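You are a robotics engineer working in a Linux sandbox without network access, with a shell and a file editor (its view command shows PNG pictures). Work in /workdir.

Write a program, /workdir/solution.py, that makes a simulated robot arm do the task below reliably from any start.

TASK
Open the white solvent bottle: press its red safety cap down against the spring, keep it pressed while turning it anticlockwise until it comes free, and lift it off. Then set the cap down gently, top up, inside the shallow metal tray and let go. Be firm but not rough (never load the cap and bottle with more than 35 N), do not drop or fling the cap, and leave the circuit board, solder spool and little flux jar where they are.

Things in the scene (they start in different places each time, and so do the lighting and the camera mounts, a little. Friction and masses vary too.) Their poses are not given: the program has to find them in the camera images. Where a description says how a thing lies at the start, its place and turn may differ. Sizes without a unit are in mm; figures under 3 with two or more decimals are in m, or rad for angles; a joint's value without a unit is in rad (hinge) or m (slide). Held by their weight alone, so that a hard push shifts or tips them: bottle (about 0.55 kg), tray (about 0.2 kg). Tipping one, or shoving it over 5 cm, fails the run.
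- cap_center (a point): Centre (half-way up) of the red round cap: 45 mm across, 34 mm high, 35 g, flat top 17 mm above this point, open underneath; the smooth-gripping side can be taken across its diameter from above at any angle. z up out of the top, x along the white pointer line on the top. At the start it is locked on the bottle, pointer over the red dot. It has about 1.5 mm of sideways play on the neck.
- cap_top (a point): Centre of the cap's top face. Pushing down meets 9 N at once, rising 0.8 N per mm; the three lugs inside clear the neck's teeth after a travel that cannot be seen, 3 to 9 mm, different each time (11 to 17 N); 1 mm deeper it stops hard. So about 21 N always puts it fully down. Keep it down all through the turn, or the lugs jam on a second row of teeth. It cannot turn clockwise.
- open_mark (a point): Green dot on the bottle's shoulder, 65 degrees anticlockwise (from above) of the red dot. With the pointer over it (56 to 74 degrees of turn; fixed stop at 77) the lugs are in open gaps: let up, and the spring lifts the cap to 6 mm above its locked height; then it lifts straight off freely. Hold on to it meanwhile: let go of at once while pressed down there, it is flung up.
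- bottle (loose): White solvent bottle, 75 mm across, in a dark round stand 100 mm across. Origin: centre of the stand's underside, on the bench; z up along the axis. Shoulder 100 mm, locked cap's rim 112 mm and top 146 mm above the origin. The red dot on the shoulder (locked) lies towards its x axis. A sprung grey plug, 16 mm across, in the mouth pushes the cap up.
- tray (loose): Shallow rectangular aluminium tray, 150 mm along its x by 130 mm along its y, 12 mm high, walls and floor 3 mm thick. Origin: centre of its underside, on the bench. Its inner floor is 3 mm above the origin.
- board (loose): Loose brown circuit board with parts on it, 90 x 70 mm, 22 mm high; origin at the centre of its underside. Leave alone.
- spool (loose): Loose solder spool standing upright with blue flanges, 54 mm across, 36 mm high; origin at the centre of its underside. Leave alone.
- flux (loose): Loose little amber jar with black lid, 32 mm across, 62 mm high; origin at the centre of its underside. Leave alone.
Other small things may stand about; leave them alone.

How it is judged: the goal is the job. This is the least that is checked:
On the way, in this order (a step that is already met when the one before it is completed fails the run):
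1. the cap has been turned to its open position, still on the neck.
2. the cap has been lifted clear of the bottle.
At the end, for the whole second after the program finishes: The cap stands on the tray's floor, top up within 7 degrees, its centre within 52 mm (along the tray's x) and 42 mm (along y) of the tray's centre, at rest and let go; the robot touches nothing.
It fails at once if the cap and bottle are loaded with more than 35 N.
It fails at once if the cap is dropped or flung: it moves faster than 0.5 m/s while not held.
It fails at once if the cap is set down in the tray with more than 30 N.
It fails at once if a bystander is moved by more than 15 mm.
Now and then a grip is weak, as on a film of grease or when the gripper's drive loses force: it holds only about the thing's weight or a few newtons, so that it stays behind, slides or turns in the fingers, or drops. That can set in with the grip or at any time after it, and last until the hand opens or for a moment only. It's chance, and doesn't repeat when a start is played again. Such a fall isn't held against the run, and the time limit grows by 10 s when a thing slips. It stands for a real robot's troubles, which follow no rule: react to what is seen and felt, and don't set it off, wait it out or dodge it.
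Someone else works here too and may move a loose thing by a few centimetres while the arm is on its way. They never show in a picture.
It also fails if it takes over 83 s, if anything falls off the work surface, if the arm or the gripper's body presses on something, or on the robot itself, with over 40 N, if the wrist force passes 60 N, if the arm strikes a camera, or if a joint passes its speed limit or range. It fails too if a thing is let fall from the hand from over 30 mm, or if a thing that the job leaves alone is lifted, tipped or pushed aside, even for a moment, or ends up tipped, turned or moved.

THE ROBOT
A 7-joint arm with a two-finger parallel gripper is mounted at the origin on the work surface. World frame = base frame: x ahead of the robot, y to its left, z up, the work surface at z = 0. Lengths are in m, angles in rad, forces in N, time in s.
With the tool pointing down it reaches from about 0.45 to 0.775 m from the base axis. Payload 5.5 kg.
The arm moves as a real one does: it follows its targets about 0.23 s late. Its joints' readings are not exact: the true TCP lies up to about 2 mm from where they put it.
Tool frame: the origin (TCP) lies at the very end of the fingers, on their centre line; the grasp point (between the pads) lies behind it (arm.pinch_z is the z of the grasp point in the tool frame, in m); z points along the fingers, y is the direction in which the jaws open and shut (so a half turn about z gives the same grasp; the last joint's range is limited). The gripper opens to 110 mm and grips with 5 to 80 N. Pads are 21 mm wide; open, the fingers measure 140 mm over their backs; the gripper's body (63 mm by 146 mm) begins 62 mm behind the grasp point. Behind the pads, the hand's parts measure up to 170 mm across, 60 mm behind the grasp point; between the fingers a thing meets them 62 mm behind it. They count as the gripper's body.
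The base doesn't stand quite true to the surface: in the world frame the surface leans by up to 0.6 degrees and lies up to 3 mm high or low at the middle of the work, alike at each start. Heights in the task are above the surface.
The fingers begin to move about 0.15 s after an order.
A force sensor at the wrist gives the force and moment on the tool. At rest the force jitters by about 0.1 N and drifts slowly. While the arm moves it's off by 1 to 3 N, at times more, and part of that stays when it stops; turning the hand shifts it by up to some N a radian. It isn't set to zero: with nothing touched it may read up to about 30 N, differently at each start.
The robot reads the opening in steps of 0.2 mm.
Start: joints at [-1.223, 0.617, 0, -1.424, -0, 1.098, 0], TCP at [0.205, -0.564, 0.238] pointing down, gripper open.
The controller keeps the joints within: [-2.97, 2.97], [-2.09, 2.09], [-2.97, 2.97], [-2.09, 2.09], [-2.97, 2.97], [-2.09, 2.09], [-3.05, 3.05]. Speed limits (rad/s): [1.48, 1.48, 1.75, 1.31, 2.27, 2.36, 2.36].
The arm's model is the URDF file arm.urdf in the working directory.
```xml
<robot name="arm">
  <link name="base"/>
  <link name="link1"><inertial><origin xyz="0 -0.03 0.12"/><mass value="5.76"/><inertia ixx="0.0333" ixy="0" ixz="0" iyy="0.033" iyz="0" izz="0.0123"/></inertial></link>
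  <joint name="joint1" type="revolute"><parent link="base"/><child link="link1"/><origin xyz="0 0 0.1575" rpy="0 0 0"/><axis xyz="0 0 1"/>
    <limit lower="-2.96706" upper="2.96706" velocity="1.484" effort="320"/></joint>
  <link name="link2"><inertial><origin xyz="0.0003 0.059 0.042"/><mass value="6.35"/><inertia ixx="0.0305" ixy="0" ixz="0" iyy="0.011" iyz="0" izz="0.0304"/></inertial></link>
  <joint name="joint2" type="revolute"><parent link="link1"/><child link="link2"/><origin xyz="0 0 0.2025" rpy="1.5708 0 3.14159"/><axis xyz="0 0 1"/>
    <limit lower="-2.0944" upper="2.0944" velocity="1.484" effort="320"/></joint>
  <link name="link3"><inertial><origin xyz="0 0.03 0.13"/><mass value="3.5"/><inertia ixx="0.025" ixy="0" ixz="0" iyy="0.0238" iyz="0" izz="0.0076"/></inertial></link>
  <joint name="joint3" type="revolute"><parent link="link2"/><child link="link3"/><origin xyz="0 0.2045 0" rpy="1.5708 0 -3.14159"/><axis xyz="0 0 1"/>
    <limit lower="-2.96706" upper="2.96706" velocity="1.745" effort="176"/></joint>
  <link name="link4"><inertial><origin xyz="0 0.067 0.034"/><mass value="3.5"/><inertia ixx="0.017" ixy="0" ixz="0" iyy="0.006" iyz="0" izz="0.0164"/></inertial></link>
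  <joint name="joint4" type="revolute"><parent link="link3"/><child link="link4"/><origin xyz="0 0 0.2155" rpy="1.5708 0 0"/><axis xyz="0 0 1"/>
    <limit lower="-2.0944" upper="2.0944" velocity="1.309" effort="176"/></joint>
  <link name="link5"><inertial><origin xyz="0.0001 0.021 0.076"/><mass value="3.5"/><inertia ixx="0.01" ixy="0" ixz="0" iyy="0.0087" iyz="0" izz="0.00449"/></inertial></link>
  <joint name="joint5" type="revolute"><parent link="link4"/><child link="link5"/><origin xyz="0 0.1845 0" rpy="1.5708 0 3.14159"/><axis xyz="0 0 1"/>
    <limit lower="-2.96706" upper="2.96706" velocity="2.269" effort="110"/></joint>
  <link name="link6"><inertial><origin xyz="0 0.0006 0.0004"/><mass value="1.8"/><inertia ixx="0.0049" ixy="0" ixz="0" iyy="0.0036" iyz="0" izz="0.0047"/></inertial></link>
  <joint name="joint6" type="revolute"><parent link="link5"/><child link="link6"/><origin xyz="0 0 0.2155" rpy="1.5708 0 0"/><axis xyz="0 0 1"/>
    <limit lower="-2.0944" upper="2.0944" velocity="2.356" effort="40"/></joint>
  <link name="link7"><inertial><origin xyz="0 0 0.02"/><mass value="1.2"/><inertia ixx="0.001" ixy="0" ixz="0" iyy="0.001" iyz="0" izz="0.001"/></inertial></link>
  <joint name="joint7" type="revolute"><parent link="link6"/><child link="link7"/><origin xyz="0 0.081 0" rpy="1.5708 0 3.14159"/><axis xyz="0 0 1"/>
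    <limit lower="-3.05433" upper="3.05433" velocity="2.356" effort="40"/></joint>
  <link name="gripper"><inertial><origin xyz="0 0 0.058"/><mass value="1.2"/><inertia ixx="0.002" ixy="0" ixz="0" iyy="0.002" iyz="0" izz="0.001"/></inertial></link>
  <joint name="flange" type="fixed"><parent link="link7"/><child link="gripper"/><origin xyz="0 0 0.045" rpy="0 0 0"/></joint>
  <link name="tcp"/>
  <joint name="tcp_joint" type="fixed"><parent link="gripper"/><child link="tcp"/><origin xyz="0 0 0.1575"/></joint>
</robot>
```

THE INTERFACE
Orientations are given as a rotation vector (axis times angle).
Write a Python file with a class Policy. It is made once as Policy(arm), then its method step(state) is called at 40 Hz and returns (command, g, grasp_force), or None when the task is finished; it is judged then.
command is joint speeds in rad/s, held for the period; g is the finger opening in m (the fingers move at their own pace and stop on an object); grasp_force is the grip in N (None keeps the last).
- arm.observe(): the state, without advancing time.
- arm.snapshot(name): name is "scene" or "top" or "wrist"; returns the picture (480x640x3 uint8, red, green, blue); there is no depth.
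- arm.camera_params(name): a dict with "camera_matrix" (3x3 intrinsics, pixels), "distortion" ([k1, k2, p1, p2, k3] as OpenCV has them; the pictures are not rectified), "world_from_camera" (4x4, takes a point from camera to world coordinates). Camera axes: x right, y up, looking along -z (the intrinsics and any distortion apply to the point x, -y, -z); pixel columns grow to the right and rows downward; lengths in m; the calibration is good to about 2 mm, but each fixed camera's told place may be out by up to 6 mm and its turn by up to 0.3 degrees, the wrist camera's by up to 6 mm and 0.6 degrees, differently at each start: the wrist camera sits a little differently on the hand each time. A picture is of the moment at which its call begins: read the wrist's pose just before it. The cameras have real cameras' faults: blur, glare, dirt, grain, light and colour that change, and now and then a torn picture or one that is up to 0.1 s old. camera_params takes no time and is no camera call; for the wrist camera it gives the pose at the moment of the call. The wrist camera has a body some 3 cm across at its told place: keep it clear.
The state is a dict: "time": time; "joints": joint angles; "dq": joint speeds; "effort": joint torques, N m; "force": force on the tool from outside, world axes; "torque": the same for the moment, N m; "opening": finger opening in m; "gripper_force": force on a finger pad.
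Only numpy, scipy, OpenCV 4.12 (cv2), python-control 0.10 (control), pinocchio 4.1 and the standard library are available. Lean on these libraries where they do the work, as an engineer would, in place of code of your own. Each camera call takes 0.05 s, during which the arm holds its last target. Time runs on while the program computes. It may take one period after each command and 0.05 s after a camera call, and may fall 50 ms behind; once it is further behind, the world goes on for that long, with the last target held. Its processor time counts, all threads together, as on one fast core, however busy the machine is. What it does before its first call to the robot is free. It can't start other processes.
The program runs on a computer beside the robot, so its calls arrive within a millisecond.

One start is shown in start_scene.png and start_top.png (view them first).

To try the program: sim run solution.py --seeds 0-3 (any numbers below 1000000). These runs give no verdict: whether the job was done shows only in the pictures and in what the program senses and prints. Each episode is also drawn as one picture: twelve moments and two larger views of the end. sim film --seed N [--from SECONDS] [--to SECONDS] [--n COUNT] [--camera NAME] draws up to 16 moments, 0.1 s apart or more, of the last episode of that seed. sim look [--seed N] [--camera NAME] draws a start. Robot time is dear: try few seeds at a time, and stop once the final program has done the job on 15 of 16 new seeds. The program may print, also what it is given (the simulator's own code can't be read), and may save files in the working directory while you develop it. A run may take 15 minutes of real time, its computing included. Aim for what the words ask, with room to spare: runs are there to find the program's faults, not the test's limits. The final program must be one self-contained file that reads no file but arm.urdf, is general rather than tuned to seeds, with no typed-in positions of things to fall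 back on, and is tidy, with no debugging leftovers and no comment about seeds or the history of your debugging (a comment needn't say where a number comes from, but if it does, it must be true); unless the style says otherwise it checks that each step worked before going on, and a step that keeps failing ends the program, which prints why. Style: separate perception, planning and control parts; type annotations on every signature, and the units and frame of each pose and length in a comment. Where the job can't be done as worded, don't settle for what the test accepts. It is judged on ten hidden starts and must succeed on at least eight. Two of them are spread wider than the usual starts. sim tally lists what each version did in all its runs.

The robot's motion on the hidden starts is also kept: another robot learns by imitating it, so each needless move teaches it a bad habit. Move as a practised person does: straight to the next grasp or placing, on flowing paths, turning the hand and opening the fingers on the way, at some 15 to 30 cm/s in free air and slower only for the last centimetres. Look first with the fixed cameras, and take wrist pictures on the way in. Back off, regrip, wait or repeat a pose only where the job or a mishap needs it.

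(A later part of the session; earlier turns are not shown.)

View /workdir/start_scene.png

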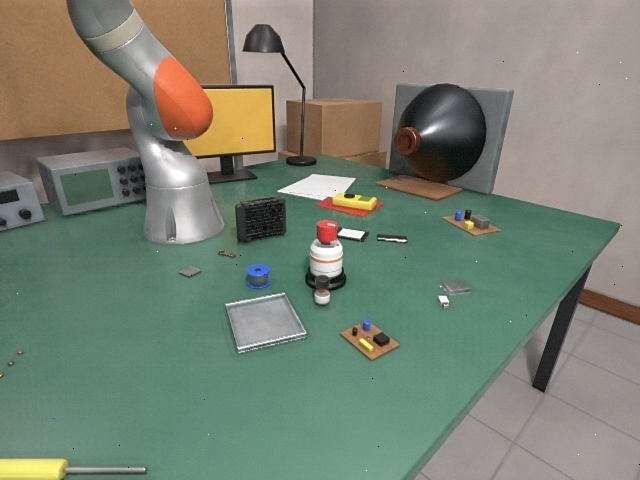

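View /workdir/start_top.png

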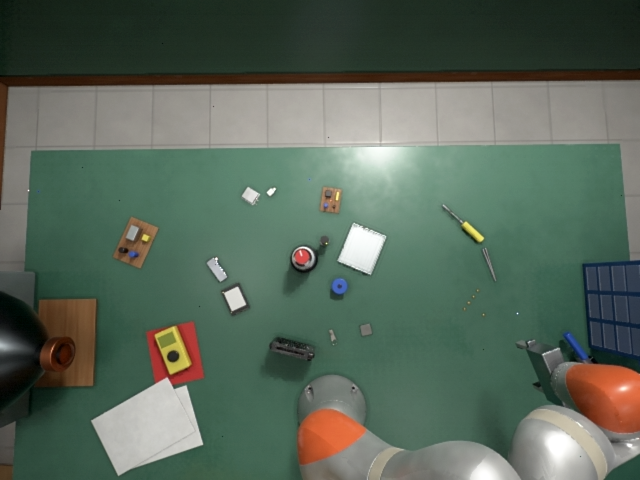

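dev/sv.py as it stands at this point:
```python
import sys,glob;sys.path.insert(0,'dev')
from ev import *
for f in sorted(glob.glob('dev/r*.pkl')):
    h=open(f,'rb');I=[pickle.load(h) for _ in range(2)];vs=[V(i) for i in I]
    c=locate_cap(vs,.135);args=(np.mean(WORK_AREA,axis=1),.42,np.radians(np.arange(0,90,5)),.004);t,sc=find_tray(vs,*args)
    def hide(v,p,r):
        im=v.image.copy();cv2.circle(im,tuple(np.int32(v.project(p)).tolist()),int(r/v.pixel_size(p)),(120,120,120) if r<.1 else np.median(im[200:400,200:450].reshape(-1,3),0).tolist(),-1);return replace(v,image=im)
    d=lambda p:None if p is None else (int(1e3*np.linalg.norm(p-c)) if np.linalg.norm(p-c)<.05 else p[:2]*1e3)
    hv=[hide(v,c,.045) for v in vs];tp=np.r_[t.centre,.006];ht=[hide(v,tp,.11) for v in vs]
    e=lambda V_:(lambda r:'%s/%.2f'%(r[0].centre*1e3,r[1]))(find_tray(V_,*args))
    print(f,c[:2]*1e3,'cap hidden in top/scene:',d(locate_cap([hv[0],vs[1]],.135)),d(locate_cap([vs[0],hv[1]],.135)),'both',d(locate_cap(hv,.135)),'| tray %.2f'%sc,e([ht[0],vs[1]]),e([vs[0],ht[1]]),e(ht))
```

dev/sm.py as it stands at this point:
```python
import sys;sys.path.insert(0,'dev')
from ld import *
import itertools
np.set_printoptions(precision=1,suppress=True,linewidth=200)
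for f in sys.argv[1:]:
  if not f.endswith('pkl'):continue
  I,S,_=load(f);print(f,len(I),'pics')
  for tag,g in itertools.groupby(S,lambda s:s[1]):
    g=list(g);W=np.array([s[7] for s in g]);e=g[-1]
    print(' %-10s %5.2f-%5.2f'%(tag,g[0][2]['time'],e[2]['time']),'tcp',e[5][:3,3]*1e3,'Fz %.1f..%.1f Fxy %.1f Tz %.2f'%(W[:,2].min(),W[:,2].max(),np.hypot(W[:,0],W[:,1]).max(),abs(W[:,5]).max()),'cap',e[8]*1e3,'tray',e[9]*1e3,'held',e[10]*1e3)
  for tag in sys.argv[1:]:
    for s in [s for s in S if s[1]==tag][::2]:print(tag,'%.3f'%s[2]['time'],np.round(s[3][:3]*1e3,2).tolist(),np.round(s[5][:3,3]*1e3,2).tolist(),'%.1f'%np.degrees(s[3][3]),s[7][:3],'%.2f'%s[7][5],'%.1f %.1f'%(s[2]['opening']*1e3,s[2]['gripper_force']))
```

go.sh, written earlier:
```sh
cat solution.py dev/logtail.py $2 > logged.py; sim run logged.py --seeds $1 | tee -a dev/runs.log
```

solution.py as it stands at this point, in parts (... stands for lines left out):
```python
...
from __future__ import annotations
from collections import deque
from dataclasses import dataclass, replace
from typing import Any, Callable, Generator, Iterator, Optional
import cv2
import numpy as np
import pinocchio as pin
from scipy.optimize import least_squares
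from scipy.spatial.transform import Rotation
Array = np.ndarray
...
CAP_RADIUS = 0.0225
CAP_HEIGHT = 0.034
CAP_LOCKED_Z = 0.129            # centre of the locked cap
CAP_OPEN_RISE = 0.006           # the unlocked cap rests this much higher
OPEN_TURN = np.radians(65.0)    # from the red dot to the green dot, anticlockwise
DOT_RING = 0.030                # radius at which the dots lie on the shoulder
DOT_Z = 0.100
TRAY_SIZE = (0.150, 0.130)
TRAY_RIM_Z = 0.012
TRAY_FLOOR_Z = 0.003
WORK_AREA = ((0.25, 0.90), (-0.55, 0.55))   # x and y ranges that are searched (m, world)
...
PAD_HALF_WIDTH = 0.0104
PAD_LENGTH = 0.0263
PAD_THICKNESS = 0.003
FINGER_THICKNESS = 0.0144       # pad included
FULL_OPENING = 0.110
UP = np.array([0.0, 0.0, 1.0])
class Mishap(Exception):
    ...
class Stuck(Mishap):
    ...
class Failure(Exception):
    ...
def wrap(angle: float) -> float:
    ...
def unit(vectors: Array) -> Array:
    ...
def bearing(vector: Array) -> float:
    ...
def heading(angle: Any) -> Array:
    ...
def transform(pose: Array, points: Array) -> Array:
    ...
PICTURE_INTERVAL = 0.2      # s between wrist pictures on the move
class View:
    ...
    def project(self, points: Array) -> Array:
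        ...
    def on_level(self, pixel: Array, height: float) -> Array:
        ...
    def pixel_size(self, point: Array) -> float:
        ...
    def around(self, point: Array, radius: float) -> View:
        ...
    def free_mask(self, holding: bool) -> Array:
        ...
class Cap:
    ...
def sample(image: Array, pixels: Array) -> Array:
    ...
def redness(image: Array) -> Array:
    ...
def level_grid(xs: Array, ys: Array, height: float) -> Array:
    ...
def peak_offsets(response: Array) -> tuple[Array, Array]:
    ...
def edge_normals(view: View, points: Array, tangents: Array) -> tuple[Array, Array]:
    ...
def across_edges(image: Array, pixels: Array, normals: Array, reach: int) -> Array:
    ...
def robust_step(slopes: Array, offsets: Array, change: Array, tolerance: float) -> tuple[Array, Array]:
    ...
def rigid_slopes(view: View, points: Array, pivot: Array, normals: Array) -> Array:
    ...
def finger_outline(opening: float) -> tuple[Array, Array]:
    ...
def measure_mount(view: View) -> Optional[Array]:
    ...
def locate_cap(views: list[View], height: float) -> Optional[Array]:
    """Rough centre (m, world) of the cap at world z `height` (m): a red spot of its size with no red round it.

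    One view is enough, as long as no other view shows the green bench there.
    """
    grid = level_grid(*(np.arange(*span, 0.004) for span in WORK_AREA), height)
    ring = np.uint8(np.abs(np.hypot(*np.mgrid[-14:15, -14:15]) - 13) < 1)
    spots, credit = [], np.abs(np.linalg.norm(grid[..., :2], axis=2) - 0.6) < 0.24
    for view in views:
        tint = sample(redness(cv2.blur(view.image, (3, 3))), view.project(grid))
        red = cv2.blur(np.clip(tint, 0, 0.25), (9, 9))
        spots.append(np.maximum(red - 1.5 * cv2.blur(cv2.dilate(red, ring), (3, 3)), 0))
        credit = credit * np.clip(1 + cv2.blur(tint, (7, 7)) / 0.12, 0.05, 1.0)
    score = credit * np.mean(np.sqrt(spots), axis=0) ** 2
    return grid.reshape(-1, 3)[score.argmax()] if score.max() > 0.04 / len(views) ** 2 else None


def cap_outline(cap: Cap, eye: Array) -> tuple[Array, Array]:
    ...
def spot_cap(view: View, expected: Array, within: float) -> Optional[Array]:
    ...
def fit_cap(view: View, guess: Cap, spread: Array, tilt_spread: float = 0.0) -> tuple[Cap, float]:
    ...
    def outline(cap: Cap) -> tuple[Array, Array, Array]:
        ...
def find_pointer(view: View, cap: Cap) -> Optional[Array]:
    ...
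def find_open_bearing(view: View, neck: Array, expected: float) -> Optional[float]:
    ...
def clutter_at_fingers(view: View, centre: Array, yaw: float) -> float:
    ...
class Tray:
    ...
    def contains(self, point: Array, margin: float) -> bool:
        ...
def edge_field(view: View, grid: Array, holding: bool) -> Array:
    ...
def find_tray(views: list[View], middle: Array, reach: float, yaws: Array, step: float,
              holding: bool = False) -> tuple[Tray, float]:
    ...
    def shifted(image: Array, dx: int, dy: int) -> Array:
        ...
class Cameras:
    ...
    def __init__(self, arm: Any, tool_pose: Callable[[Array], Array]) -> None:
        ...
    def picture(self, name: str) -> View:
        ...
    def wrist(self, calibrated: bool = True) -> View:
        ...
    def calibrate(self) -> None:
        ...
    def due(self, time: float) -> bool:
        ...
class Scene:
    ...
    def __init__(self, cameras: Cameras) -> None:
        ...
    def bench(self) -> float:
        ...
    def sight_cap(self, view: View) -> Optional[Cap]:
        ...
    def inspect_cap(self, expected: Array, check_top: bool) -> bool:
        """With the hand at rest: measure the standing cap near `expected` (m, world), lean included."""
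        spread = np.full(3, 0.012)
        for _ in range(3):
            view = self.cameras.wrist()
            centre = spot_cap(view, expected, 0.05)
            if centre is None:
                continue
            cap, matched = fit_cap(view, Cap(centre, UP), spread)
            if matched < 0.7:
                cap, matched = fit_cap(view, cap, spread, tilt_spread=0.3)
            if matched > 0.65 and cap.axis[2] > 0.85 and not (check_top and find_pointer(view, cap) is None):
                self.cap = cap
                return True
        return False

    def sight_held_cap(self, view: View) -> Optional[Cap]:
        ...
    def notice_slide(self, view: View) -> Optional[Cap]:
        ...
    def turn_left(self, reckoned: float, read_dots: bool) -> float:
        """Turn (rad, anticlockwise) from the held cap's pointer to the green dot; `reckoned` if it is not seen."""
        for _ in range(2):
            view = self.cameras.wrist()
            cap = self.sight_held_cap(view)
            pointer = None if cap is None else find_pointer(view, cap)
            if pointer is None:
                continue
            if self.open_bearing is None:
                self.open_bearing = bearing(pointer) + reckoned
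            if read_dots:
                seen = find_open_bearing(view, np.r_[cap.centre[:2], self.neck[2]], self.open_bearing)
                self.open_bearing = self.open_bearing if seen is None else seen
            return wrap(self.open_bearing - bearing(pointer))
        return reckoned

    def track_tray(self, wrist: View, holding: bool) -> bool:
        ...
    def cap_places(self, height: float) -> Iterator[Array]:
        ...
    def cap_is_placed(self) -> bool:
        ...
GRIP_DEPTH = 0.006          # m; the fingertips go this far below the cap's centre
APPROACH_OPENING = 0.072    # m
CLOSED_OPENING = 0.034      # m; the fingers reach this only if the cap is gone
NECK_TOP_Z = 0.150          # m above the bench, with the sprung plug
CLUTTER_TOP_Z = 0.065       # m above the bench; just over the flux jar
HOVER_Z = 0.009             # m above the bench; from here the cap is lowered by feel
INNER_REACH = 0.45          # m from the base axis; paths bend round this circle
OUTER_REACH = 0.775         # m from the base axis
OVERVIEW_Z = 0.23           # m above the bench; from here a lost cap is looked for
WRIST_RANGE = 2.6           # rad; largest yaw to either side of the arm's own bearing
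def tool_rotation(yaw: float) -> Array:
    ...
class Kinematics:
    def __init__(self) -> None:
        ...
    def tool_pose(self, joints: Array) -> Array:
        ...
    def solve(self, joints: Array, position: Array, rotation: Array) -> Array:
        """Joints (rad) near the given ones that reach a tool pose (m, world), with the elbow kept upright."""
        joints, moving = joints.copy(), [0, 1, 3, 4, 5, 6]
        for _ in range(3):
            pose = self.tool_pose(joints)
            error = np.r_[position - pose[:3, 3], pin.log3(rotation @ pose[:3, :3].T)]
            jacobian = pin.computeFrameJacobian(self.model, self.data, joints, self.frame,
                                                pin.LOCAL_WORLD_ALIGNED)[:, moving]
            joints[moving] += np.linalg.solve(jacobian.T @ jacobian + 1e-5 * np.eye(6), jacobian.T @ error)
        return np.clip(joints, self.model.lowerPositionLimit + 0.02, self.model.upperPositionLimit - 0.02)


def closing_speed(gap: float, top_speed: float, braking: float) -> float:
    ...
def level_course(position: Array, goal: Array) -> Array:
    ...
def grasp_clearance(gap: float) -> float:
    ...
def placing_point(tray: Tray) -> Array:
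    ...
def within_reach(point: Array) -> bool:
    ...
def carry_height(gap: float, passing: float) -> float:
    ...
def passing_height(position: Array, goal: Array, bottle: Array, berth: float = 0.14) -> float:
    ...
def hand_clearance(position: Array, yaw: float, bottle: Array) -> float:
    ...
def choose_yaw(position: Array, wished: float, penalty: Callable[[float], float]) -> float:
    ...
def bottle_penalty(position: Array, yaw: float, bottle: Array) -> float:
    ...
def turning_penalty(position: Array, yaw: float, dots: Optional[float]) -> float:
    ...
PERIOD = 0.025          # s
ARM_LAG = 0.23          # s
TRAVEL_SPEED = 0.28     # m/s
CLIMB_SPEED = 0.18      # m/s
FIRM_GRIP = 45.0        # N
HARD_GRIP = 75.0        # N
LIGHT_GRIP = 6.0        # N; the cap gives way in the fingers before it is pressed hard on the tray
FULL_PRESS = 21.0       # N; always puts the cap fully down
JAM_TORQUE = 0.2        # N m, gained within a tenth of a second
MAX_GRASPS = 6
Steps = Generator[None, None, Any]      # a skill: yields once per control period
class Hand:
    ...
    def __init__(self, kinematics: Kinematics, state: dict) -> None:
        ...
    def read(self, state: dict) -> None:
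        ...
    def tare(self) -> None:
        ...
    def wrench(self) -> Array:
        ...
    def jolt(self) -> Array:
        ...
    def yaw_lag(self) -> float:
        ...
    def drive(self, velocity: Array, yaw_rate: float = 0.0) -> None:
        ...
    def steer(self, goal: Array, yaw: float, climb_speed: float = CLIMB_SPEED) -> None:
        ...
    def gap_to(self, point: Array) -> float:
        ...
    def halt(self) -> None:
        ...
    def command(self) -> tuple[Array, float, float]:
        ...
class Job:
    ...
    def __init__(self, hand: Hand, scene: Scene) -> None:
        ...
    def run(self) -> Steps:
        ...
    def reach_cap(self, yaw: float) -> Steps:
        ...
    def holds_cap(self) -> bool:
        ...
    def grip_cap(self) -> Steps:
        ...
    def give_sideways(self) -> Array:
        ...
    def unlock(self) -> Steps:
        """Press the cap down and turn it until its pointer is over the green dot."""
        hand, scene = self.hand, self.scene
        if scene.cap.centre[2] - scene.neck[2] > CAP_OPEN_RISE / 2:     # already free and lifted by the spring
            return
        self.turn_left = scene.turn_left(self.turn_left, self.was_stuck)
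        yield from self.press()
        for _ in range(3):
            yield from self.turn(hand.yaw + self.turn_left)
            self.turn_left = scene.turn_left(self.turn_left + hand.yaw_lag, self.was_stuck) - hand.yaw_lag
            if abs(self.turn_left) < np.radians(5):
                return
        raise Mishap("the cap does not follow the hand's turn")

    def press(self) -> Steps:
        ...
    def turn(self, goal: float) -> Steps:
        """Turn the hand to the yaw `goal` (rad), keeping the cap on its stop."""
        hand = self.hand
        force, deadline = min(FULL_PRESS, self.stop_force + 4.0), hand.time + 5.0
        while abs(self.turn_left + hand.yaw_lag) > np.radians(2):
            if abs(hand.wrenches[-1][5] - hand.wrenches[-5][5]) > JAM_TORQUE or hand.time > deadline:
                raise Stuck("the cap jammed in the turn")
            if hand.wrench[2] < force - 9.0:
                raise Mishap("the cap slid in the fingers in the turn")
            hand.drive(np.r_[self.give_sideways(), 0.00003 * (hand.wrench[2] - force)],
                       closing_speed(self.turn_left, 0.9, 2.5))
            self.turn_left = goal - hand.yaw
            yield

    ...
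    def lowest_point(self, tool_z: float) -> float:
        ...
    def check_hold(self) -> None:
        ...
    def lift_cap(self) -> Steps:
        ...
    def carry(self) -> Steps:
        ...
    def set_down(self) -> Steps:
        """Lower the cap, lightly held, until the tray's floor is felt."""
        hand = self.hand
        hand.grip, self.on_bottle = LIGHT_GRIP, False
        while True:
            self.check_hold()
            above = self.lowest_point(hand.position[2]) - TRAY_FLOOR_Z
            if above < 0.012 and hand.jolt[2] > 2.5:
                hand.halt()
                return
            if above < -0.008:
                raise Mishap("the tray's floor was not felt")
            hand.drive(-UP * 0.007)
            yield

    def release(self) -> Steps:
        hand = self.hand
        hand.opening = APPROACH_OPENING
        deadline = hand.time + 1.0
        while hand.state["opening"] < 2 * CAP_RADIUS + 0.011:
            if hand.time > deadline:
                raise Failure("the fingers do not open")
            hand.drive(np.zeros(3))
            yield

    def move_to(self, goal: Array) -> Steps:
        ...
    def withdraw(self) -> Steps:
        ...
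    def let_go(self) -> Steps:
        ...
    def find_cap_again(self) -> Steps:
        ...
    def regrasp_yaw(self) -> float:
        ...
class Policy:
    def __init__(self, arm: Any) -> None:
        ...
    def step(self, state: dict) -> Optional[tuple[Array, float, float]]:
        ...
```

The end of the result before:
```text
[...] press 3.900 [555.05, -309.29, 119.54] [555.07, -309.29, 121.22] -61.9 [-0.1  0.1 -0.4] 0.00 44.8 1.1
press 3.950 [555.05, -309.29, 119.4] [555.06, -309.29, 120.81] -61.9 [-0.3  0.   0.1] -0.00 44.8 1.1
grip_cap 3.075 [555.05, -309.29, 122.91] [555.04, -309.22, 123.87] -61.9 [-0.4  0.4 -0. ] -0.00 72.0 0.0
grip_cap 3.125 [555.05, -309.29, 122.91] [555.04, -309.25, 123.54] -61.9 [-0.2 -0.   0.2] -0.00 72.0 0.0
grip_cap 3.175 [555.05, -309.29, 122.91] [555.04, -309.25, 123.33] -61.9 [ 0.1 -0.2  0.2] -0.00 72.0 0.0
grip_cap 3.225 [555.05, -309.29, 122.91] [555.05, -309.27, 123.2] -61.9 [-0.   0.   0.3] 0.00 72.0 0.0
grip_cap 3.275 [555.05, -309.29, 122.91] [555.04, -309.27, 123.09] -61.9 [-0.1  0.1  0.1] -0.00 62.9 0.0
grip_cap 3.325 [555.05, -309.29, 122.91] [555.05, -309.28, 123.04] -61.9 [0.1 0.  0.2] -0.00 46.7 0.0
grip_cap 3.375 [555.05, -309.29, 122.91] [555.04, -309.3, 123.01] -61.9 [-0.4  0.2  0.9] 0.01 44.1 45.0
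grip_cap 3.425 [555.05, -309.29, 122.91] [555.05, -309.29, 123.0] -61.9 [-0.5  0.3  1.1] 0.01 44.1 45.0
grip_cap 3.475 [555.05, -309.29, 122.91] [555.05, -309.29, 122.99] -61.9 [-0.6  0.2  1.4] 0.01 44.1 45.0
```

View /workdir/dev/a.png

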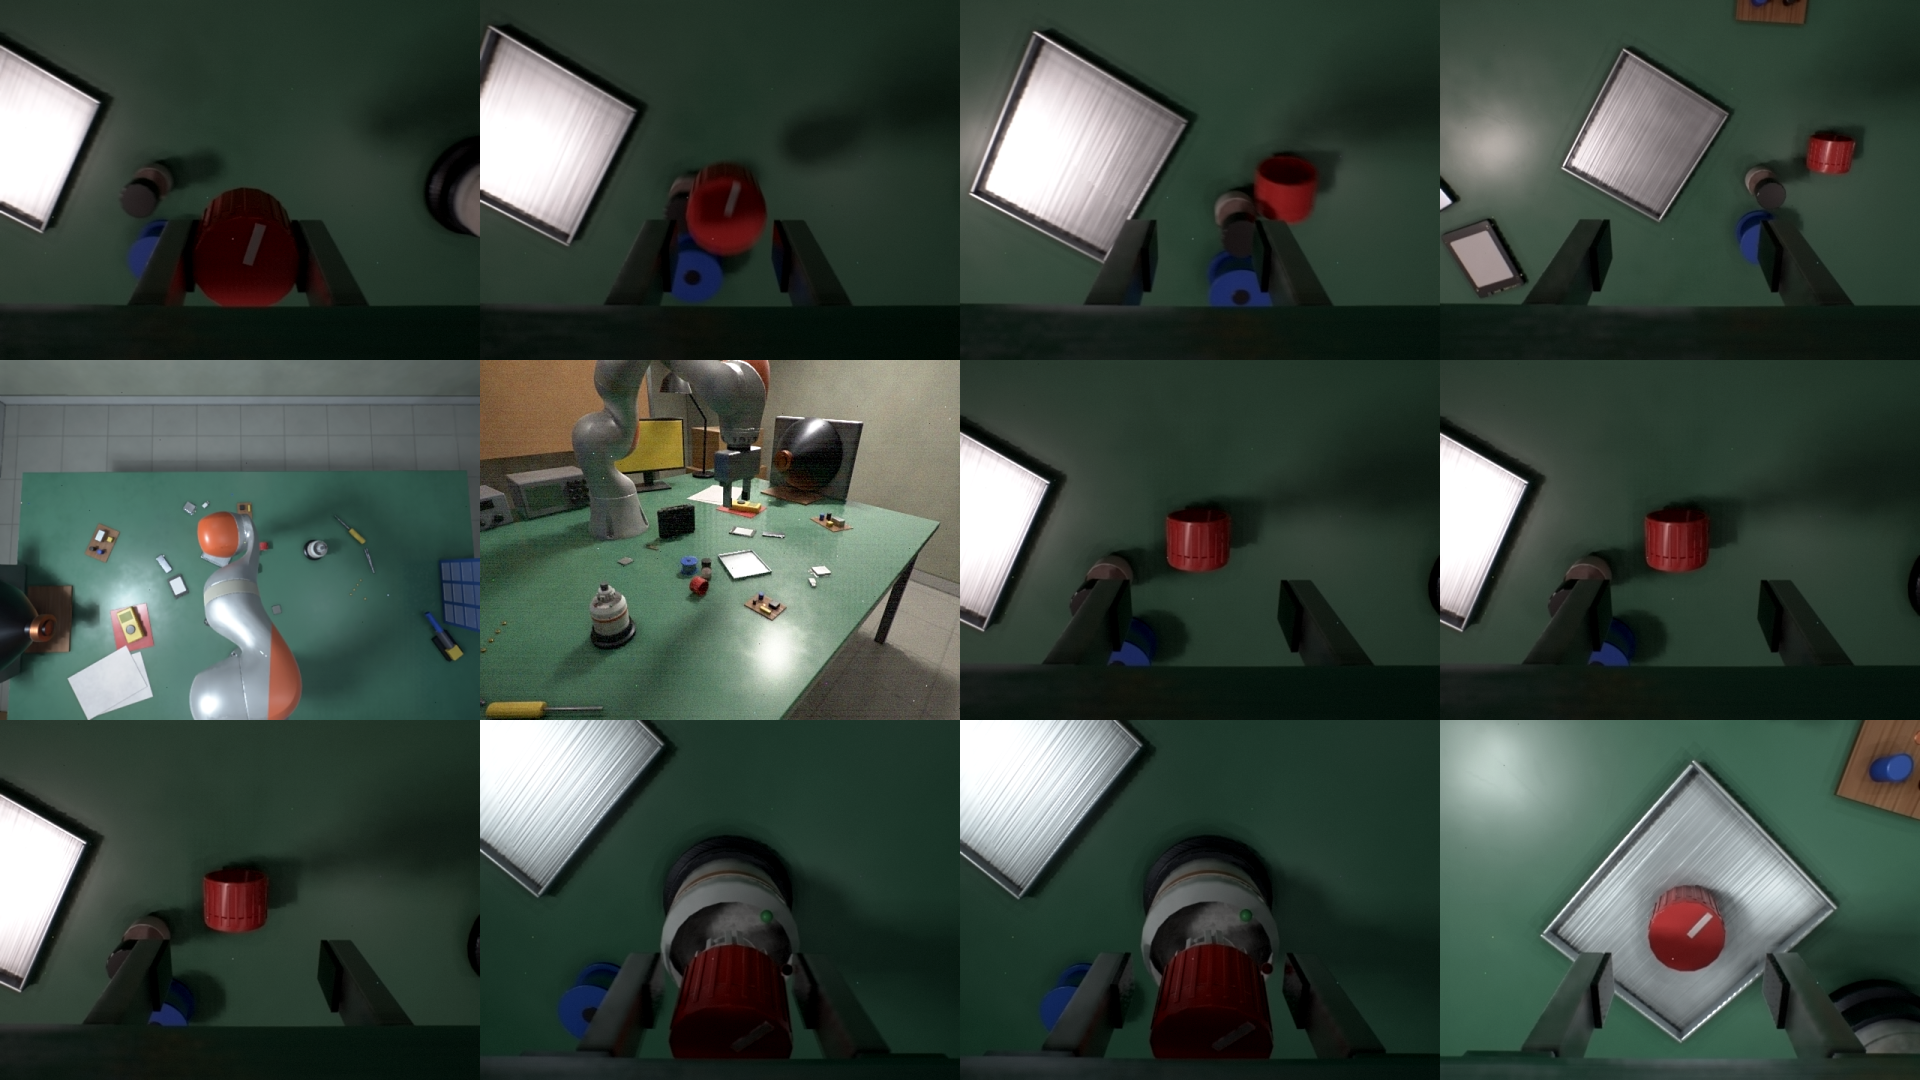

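```bash
cd /workdir; python3 - <<'E'
exec(open('dev/ed.py').read())
rep('''    spots, credit = [], np.abs(np.linalg.norm(grid[..., :2], axis=2) - 0.6) < 0.24
''','''    radius = np.linalg.norm(grid[..., :2], axis=2)
    spots, credit = [], (np.abs(radius - 0.6) < 0.24) & (grid[..., 0] > 0.62 * radius)    # the sector ahead
''')
save()
E
python3 dev/sv.py | cut -c1-90
cat > dev/inj.py <<'E'
_ji=Job.__init__
def _init(s,h,c):
    _ji(s,h,c); s.turn_left=np.radians(40)
Job.__init__=_init
_pp=placing_point; _first=[True]
def placing_point(t): return np.array([.60,-.235,0.]) if _first[0] else _pp(t)
def _inject(s,job,st,r):
    if s.tag=='set_down': _first[0]=False
    return r
E
bash dev/go.sh 5 dev/inj.py
```

```text
dev/r131353.pkl [ 534. -278.] cap hidden in top/scene: 5 8 both None | tray 0.81 [616.9 24
dev/r203262.pkl [ 410. -154.] cap hidden in top/scene: None 0 both None | tray 0.88 [442.1
dev/r232754.pkl [626. 286.] cap hidden in top/scene: None 0 both None | tray 0.88 [496.7 -
dev/r250207.pkl [510. 142.] cap hidden in top/scene: None 0 both None | tray 0.78 [ 592.6 
dev/r267831.pkl [ 442. -238.] cap hidden in top/scene: None 8 both None | tray 0.84 [535. 
dev/r268822.pkl [522. -82.] cap hidden in top/scene: None 5 both None | tray 0.80 [595.8 1
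dev/r27616.pkl [ 558. -314.] cap hidden in top/scene: 0 5 both None | tray 0.86 [569.6 130
dev/r342239.pkl [ 666. -114.] cap hidden in top/scene: None 4 both None | tray 0.78 [669.1
dev/r367895.pkl [542.  70.] cap hidden in top/scene: 4 4 both None | tray 0.81 [ 577.  -17
dev/r400600.pkl [ 542. -114.] cap hidden in top/scene: 4 5 both None | tray 0.66 [650.9  9
dev/r414324.pkl [510. 182.] cap hidden in top/scene: None 0 both None | tray 0.92 [ 500.  
dev/r442491.pkl [ 558. -314.] cap hidden in top/scene: 0 5 both None | tray 0.86 [569.6 13
dev/r503472.pkl [522. -82.] cap hidden in top/scene: None 5 both None | tray 0.80 [595.8 1
dev/r574335.pkl [582. -86.] cap hidden in top/scene: 4 11 both None | tray 0.88 [637.1 162
dev/r656668.pkl [ 530. -206.] cap hidden in top/scene: None 0 both None | tray 0.81 [482.6
dev/r740691.pkl [ 582. -142.] cap hidden in top/scene: 8 8 both None | tray 0.82 [447.3 28
dev/r781065.pkl [622. 202.] cap hidden in top/scene: 0 5 both None | tray 0.86 [ 594.1 -17
dev/r847003.pkl [502. 126.] cap hidden in top/scene: None 0 both None | tray 0.86 [ 607.4 
dev/r94857.pkl [542. 238.] cap hidden in top/scene: None 5 both None | tray 0.91 [ 494.4 -
dev/r951440.pkl [446. 186.] cap hidden in top/scene: None 0 both None | tray 0.87 [ 561.6 
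dev/r965803.pkl [542. 270.] cap hidden in top/scene: 33 0 both None | tray 0.90 [ 459.7 -1
dev/r997717.pkl [ 614. -186.] cap hidden in top/scene: 5 4 both None | tray 0.75 [470.7 29
seed 5: stopped at 24.32 s: the program stopped with an error, or used up its computing time (24.32 s)
  peaks (forces smoothed over 0.04 s; joint_speed as a share of its limit): {'wrist_N': 20.41, 'joint_speed': 0.44}
  printed:
    Traceback (most recent call last):
      File "/workdir/logged.py", line 1143, in step
        r = super().step(st); g = s.steps
      File "/workdir/logged.py", line 1118, in step
        next(self.steps)
        ~~~~^^^^^^^^^^^^
      File "/workdir/logged.py", line 827, in run
        yield from self.carry()
      File "/workdir/logged.py", line 999, in carry
        view = self.cameras.wrist()
      File "/workdir/logged.py", line 475, in wrist
        view = replace(self.picture("wrist"), tool=self.tool_pose(state["joints"]), opening=state["opening"])
                       ~~~~~~~~~~~~^^^^^^^^^
      File "/workdir/logged.py", line 469, in picture
        return View(self.arm.snapshot(name), params["camera_matrix"], params["distortion"],
                    ~~~~~~~~~~~~~~~~~^^^^^^
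      File "/workdir/logged.py", line 1136, in snapshot
        s.p.w(('im', n, s.p.tag, st, p, im, s.p.kinematics.tool_pose(st['joints']))); return im
        ~~~~~^^^^^^^^^^^^^^^^^^^^^^^^^^^^^^^^^^^^^^^^^^^^^^^^^^^^^^^^^^^^^^^^^^^^^^^
      File "/workdir/logged.py", line 1141, in w
        def w(s, r): _pk.dump(r, s.out); s.out.flush()
                     ~~~~~~~~^^^^^^^^^^
    OSError: [Errno 27] File too large
    dev/r502805.pkl
    8.3 s: the cap is not free of the neck
    17.7 s: the cap does not stand in the tray
seed 5 drawn, picture: /workdir/pics/film_26_5.png
1 run
```

```bash
cd /workdir; python3 dev/sm.py dev/r502805.pkl; python3 - <<'E'
exec(open('dev/ed.py').read())
rep('''    ring = np.uint8(np.abs(np.hypot(*np.mgrid[-14:15, -14:15]) - 13) < 1)
''','')
rep('''        red = cv2.blur(np.clip(tint, 0, 0.25), (9, 9))
        spots.append(np.maximum(red - 1.5 * cv2.blur(cv2.dilate(red, ring), (3, 3)), 0))
''','''        red = np.clip(tint, 0, 0.25)
        spots.append(np.maximum(cv2.blur(red, (11, 11)) - 2 * cv2.blur(red, (41, 41)), 0))
''')
rep('with no red round it','with little red round it')
save()
E
python3 dev/sv.py | cut -c1-100
```

```text
dev/r502805.pkl 71 pics
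 reach_cap   0.00- 3.00 tcp [ 555.  -309.2  124.7] Fz -3.6..-0.1 Fxy 15.0 Tz 0.37 cap [ 555.1 -309.3  128.9] tray [564.1 137.5] held [0. 0. 0.]
 grip_cap    3.08- 3.48 tcp [ 555.1 -309.3  123. ] Fz -0.2..1.4 Fxy 0.7 Tz 0.01 cap [ 555.1 -309.3  128.9] tray [564.1 137.5] held [0. 0. 0.]
 press       3.50- 6.67 tcp [ 555.  -309.3  113.5] Fz 1.5..20.4 Fxy 3.6 Tz 0.01 cap [ 555.1 -309.3  128.9] tray [564.1 137.5] held [-0. -0. -6.]
 turn        6.70- 7.95 tcp [ 555.1 -309.3  113.5] Fz 15.5..21.0 Fxy 3.4 Tz 0.34 cap [ 555.1 -309.3  128.9] tray [564.1 137.5] held [-0. -0. -6.]
 lift_cap    7.97- 8.25 tcp [ 555.  -309.2  115.1] Fz -2.4..17.5 Fxy 0.9 Tz 0.37 cap [ 555.1 -309.3  128.9] tray [564.1 137.5] held [-0. -0. -6.]
 let_go      8.28- 8.53 tcp [ 554.5 -309.   115.4] Fz -6.2..-3.0 Fxy 0.7 Tz 0.35 cap [ 555.1 -309.3  128.9] tray [564.1 137.5] held [-0. -0. -6.]
 release     8.55- 8.75 tcp [ 554.6 -309.1  115.1] Fz -0.4..3.5 Fxy 2.3 Tz 0.34 cap [ 555.1 -309.3  128.9] tray [564.1 137.5] held [-0. -0. -6.]
 reach_cap   8.78- 9.20 tcp [ 554.5 -309.   115.3] Fz -0.2..0.2 Fxy 0.3 Tz 0.34 cap [ 554.5 -309.   121.3] tray [564.1 137.5] held [-0. -0. -6.]
 grip_cap    9.22- 9.60 tcp [ 554.5 -309.   115.3] Fz -0.2..0.2 Fxy 0.4 Tz 0.01 cap [ 554.5 -309.   121.3] tray [564.1 137.5] held [-0. -0. -6.]
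 press       9.62-10.72 tcp [ 554.5 -309.   113.5] Fz -0.1..20.2 Fxy 5.0 Tz 0.01 cap [ 554.5 -309.   121.3] tray [564.1 137.5] held [-0.  0. -6.]
 turn       10.75-11.68 tcp [ 554.6 -309.1  113.6] Fz 15.5..21.1 Fxy 4.5 Tz 0.21 cap [ 554.5 -309.   121.3] tray [564.1 137.5] held [-0.  0. -6.]
 lift_cap   11.70-12.85 tcp [ 554.2 -308.8  146.2] Fz -2.6..17.2 Fxy 2.2 Tz 0.24 cap [ 554.5 -309.   121.3] tray [564.1 137.5] held [-0.  0. -6.]
 carry      12.88-14.88 tcp [ 600.1 -235.    35.2] Fz -2.2..2.7 Fxy 3.6 Tz 0.52 cap [ 554.5 -309.   121.3] tray [564.1 137.5] held [-0.  0. -6.]
 set_down   14.90-16.52 tcp [ 600. -235.   11.] Fz -2.0..0.1 Fxy 1.0 Tz 0.53 cap [ 554.5 -309.   121.3] tray [564.1 137.5] held [-0.  0. -6.]
 release    16.55-16.75 tcp [ 600.  -235.    10.6] Fz -0.3..12.1 Fxy 3.4 Tz 0.52 cap [ 554.5 -309.   121.3] tray [564.1 137.5] held [-0.  0. -6.]
 move_to    16.77-20.12 tcp [ 599.5 -237.8  174.3] Fz -2.5..2.8 Fxy 1.9 Tz 0.53 cap [ 599.9 -235.2   16.3] tray [564.1 137.5] held [-0.  0. -6.]
 reach_cap  20.15-21.82 tcp [ 599.9 -235.1   13.1] Fz -1.9..2.6 Fxy 2.0 Tz 0.53 cap [ 600.  -234.9   17.6] tray [564.1 137.5] held [-0.  0. -6.]
 grip_cap   21.90-22.27 tcp [ 600.  -234.9   11.7] Fz -0.2..2.2 Fxy 0.8 Tz 0.01 cap [ 600.  -234.9   17.6] tray [564.1 137.5] held [-0.  0. -6.]
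 lift_cap   22.30-23.68 tcp [ 600.2 -235.   144. ] Fz -2.0..2.7 Fxy 1.8 Tz 0.01 cap [ 600.  -234.9   17.6] tray [564.1 137.5] held [-0.   0.  -5.9]
 carry      23.70-24.25 tcp [ 596.1 -187.5  183.1] Fz -2.0..1.3 Fxy 3.7 Tz 0.01 cap [ 600.  -234.9   17.6] tray [564.1 137.5] held [-0.   0.  -5.9]
dev/r131353.pkl [ 530. -274.] cap hidden in top/scene: 4 4 both None | tray 0.81 [616.9 249.3]/0.41 
dev/r203262.pkl [ 414. -150.] cap hidden in top/scene: 12 4 both [406. 222.] | tray 0.88 [442.1 184.
dev/r232754.pkl [626. 286.] cap hidden in top/scene: 14 0 both None | tray 0.88 [496.7 -86.4]/0.43 [
dev/r250207.pkl [510. 142.] cap hidden in top/scene: 5 0 both None | tray 0.78 [ 592.6 -153.4]/0.41 
dev/r267831.pkl [ 442. -234.] cap hidden in top/scene: 12 4 both [494. 242.] | tray 0.84 [535. 276.]
dev/r268822.pkl [526. -82.] cap hidden in top/scene: 4 4 both None | tray 0.80 [595.8 108.1]/0.39 [6
dev/r27616.pkl [ 554. -310.] cap hidden in top/scene: 8 0 both None | tray 0.86 [569.6 130.5]/0.40 [
dev/r342239.pkl [ 666. -110.] cap hidden in top/scene: 5 0 both None | tray 0.78 [669.1   3.7]/0.33 
dev/r367895.pkl [542.  70.] cap hidden in top/scene: 8 4 both None | tray 0.81 [ 577.  -177.5]/0.40 
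dev/r400600.pkl [ 546. -114.] cap hidden in top/scene: 12 4 both None | tray 0.66 [650.9  92.8]/0.33
dev/r414324.pkl [510. 182.] cap hidden in top/scene: 23 0 both None | tray 0.92 [ 500.  -287.3]/0.46
dev/r442491.pkl [ 554. -310.] cap hidden in top/scene: 8 0 both None | tray 0.86 [569.6 130.5]/0.40 
dev/r502805.pkl [ 554. -310.] cap hidden in top/scene: 8 0 both None | tray 0.86 [569.6 130.5]/0.40 
dev/r503472.pkl [526. -82.] cap hidden in top/scene: 4 4 both None | tray 0.80 [595.8 108.1]/0.39 [6
dev/r574335.pkl [574. -78.] cap hidden in top/scene: 5 4 both None | tray 0.88 [637.1 162. ]/0.43 [6
dev/r656668.pkl [ 530. -202.] cap hidden in top/scene: 5 4 both [494. 234.] | tray 0.81 [482.6 277.1
dev/r740691.pkl [ 574. -138.] cap hidden in top/scene: 20 4 both [398. 234.] | tray 0.82 [447.3 280.
dev/r781065.pkl [626. 202.] cap hidden in top/scene: 4 4 both None | tray 0.86 [ 594.1 -176.6]/0.46 
dev/r847003.pkl [498. 126.] cap hidden in top/scene: 0 0 both None | tray 0.86 [ 607.4 -156.5]/0.45 
dev/r94857.pkl [538. 238.] cap hidden in top/scene: 11 0 both None | tray 0.91 [ 494.4 -293.2]/0.45 
dev/r951440.pkl [446. 186.] cap hidden in top/scene: 12 0 both None | tray 0.87 [ 561.6 -199.6]/0.44
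dev/r965803.pkl [546. 266.] cap hidden in top/scene: 25 5 both None | tray 0.90 [ 459.7 -150.6]/0.45
dev/r997717.pkl [ 614. -186.] cap hidden in top/scene: 8 4 both [502. 234.] | tray 0.75 [470.7 298.3
```

```bash
cd /workdir; python3 - <<'E'
exec(open('dev/ed.py').read())
between('        """Lower the cap, lightly','    def release','''        """Lower the cap, lightly held, until the tray's floor is felt or, in a weak grip, must have been met."""
        hand = self.hand
        hand.grip, self.on_bottle = LIGHT_GRIP, False
        while True:
            self.check_hold()
            above = self.lowest_point(hand.position[2]) - TRAY_FLOOR_Z
            if above < 0.012 and hand.jolt[2] > 2.5:
                break
            if above < -0.007:
                print(f"{hand.time:.1f} s: the tray's floor was not felt; the cap has slid in the fingers")
                break
            hand.drive(-UP * 0.007)
            yield
        hand.halt()

''')
rep('if hand.wrench[2] < force - 9.0:','if hand.wrench[2] < self.stop_force - 4.0:')
rep('''        for _ in range(3):
            yield from self.turn(''','''        for _ in range(2):
            yield from self.turn(''')
rep('''np.radians(5):
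                return
        raise Mishap("the cap does not follow''','''np.radians(5):
                return
            if abs(self.turn_left) > np.radians(25):
                break
        raise Mishap("the cap does not follow''')
save()
E
awk 'length>120{print FILENAME": "FNR}' solution.py; sim run solution.py --seeds 100-107 | grep -v drawn
```

```text
seed 100: ran (16.77 s)
  peaks (forces smoothed over 0.04 s; joint_speed as a share of its limit): {'wrist_N': 20.76, 'joint_speed': 0.39}
  printed:
    15.4 s: the cap stands in the tray
seed 101: ran (15.62 s)
  peaks (forces smoothed over 0.04 s; joint_speed as a share of its limit): {'wrist_N': 23.38, 'joint_speed': 0.49}
  printed:
    14.2 s: the cap stands in the tray
seed 102: ran (17.4 s)
  peaks (forces smoothed over 0.04 s; joint_speed as a share of its limit): {'wrist_N': 19.4, 'joint_speed': 0.48}; upsets: ['tray was moved 26 mm at 12.4 s']
  printed:
    16.0 s: the cap stands in the tray
seed 103: ran (14.8 s)
  peaks (forces smoothed over 0.04 s; joint_speed as a share of its limit): {'wrist_N': 17.74, 'joint_speed': 0.38}; upsets: ['tray was moved 18 mm at 9.8 s']
  printed:
    13.4 s: the cap stands in the tray
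seed 104: ran (16.2 s, 0.05 s of it while the program computed)
  peaks (forces smoothed over 0.04 s; joint_speed as a share of its limit): {'wrist_N': 20.27, 'joint_speed': 0.47}
  printed:
    14.8 s: the cap stands in the tray
seed 105: ran (15.9 s)
  peaks (forces smoothed over 0.04 s; joint_speed as a share of its limit): {'wrist_N': 17.38, 'joint_speed': 0.43}; upsets: ['tray was moved 29 mm at 11.2 s']
  printed:
    14.5 s: the cap stands in the tray
seed 106: ran (13.75 s)
  peaks (forces smoothed over 0.04 s; joint_speed as a share of its limit): {'wrist_N': 17.96, 'joint_speed': 0.38}
  printed:
    12.3 s: the cap stands in the tray
seed 107: ran (18.16 s, 0.06 s of it while the program computed)
  peaks (forces smoothed over 0.04 s; joint_speed as a share of its limit): {'wrist_N': 23.18, 'joint_speed': 0.48}
  printed:
    16.8 s: the cap stands in the tray
8 run
```

```bash
cd /workdir; sim run solution.py --seeds 108-115 | grep -v drawn; python3 -c "
import cv2,glob,numpy as np
o=[]
for s in range(100,116):
    im=cv2.imread(glob.glob(f'pics/film_*_{s}.png')[-1]);o.append(cv2.resize(im[675:],None,fx=.52,fy=.52,interpolation=cv2.INTER_AREA))
o+=[o[0]*0]*2
cv2.imwrite('dev/a.png',np.vstack([np.hstack(o[i:i+3]) for i in range(0,18,3)]))"; sim tally
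```

View /workdir/dev/a.png

```text
seed 108: ran (17.52 s)
  peaks (forces smoothed over 0.04 s; joint_speed as a share of its limit): {'wrist_N': 19.26, 'joint_speed': 0.48}; upsets: ['tray was moved 27 mm at 1.4 s']
  printed:
    16.1 s: the cap stands in the tray
seed 109: ran (13.62 s)
  peaks (forces smoothed over 0.04 s; joint_speed as a share of its limit): {'wrist_N': 19.93, 'joint_speed': 0.4}
  printed:
    12.2 s: the cap stands in the tray
seed 110: ran (15.1 s)
  peaks (forces smoothed over 0.04 s; joint_speed as a share of its limit): {'wrist_N': 20.27, 'joint_speed': 0.39}
  printed:
    13.7 s: the cap stands in the tray
seed 111: ran (17.2 s)
  peaks (forces smoothed over 0.04 s; joint_speed as a share of its limit): {'wrist_N': 20.6, 'joint_speed': 0.39}
  printed:
    15.8 s: the cap stands in the tray
seed 112: ran (15.17 s)
  peaks (forces smoothed over 0.04 s; joint_speed as a share of its limit): {'wrist_N': 17.9, 'joint_speed': 0.45}
  printed:
    13.8 s: the cap stands in the tray
seed 113: ran (14.07 s)
  peaks (forces smoothed over 0.04 s; joint_speed as a share of its limit): {'wrist_N': 18.31, 'joint_speed': 0.41}
  printed:
    12.7 s: the cap stands in the tray
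seed 114: ran (16.54 s, 0.07 s of it while the program computed)
  peaks (forces smoothed over 0.04 s; joint_speed as a share of its limit): {'wrist_N': 17.42, 'joint_speed': 0.38}
  printed:
    5.3 s: the cap slid in the fingers while being pressed
    15.1 s: the cap stands in the tray
seed 115: ran (13.47 s)
  peaks (forces smoothed over 0.04 s; joint_speed as a share of its limit): {'wrist_N': 19.46, 'joint_speed': 0.39}
  printed:
    12.1 s: the cap stands in the tray
8 run
version 1, probe.py: 2 runs, on seeds 0-1; peak wrist force 0 N, highest fall 0 mm, largest shift of a thing to be left alone 0 mm
version 2, explore.py: 1 runs, on seeds 3; peak wrist force 42 N, highest fall 0 mm, largest shift of a thing to be left alone 0 mm
version 3, logged.py: 2 runs, on seeds 0-1; peak wrist force 20 N, highest fall 0 mm, largest shift of a thing to be left alone 0 mm
version 4, logged.py: 6 runs, on seeds 2-7; peak wrist force 25 N, highest fall 0 mm, largest shift of a thing to be left alone 0 mm
version 5, logged.py: 1 runs, on seeds 8; peak wrist force 22 N, highest fall 97 mm, largest shift of a thing to be left alone 0 mm
version 6, logged.py: 1 runs, on seeds 9; peak wrist force 22 N, highest fall 108 mm, largest shift of a thing to be left alone 0 mm
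version 7, logged.py: 10 runs, on seeds 10-19; peak wrist force 21 N, highest fall 0 mm, largest shift of a thing to be left alone 0 mm
version 8, logged.py: 1 runs, on seeds 5; peak wrist force 21 N, highest fall 76 mm, largest shift of a thing to be left alone 4 mm
version 9, logged.py: 1 runs, on seeds 13; peak wrist force 22 N, highest fall 0 mm, largest shift of a thing to be left alone 0 mm
version 10, logged.py: 1 runs, on seeds 5; peak wrist force 20 N, highest fall 0 mm, largest shift of a thing to be left alone 0 mm
version 11, solution.py as it stands: 16 runs, on seeds 100-115; peak wrist force 23 N, highest fall 0 mm, largest shift of a thing to be left alone 0 mm
```

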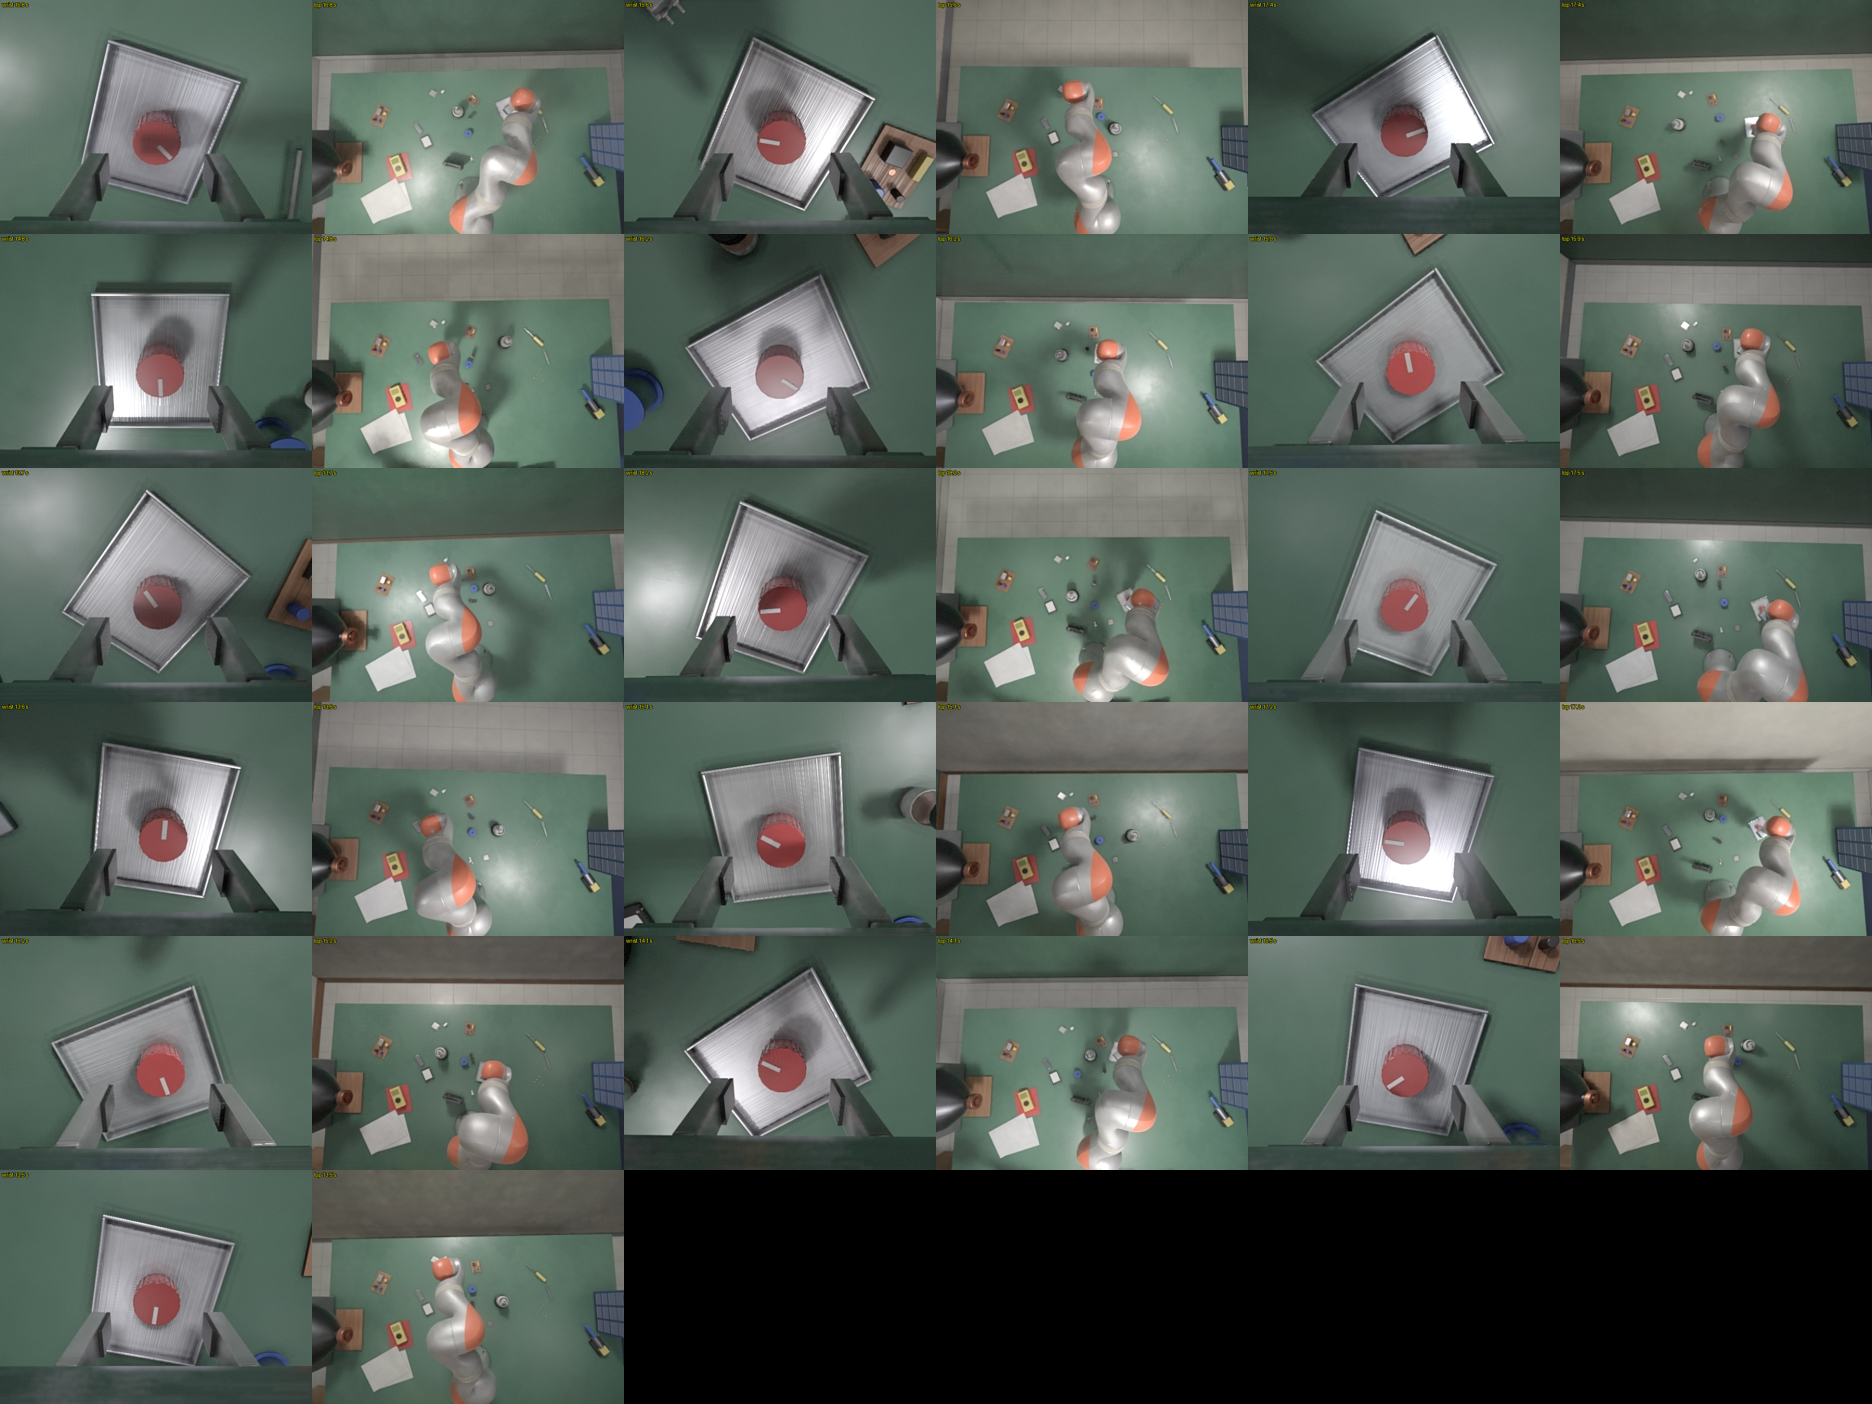

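```bash
cd /workdir; rm -rf dev logged.py probe.py explore.py __pycache__; grep -niE "seed|debug|pickle|open\(" solution.py; python3 -B - <<'E'
import ast
t=ast.parse(open('solution.py').read())
print('unannotated:',[f.name for f in ast.walk(t) if isinstance(f,ast.FunctionDef) and (f.returns is None or any(a.annotation is None for a in f.args.args if a.arg!='self'))])
E
ls; sim tally | tail -1
```

```text
unannotated: []
arm.urdf
pics
solution.py
start_scene.png
start_top.png
version 11, solution.py as it stands: 16 runs, on seeds 100-115; peak wrist force 23 N, highest fall 0 mm, largest shift of a thing to be left alone 0 mm
```

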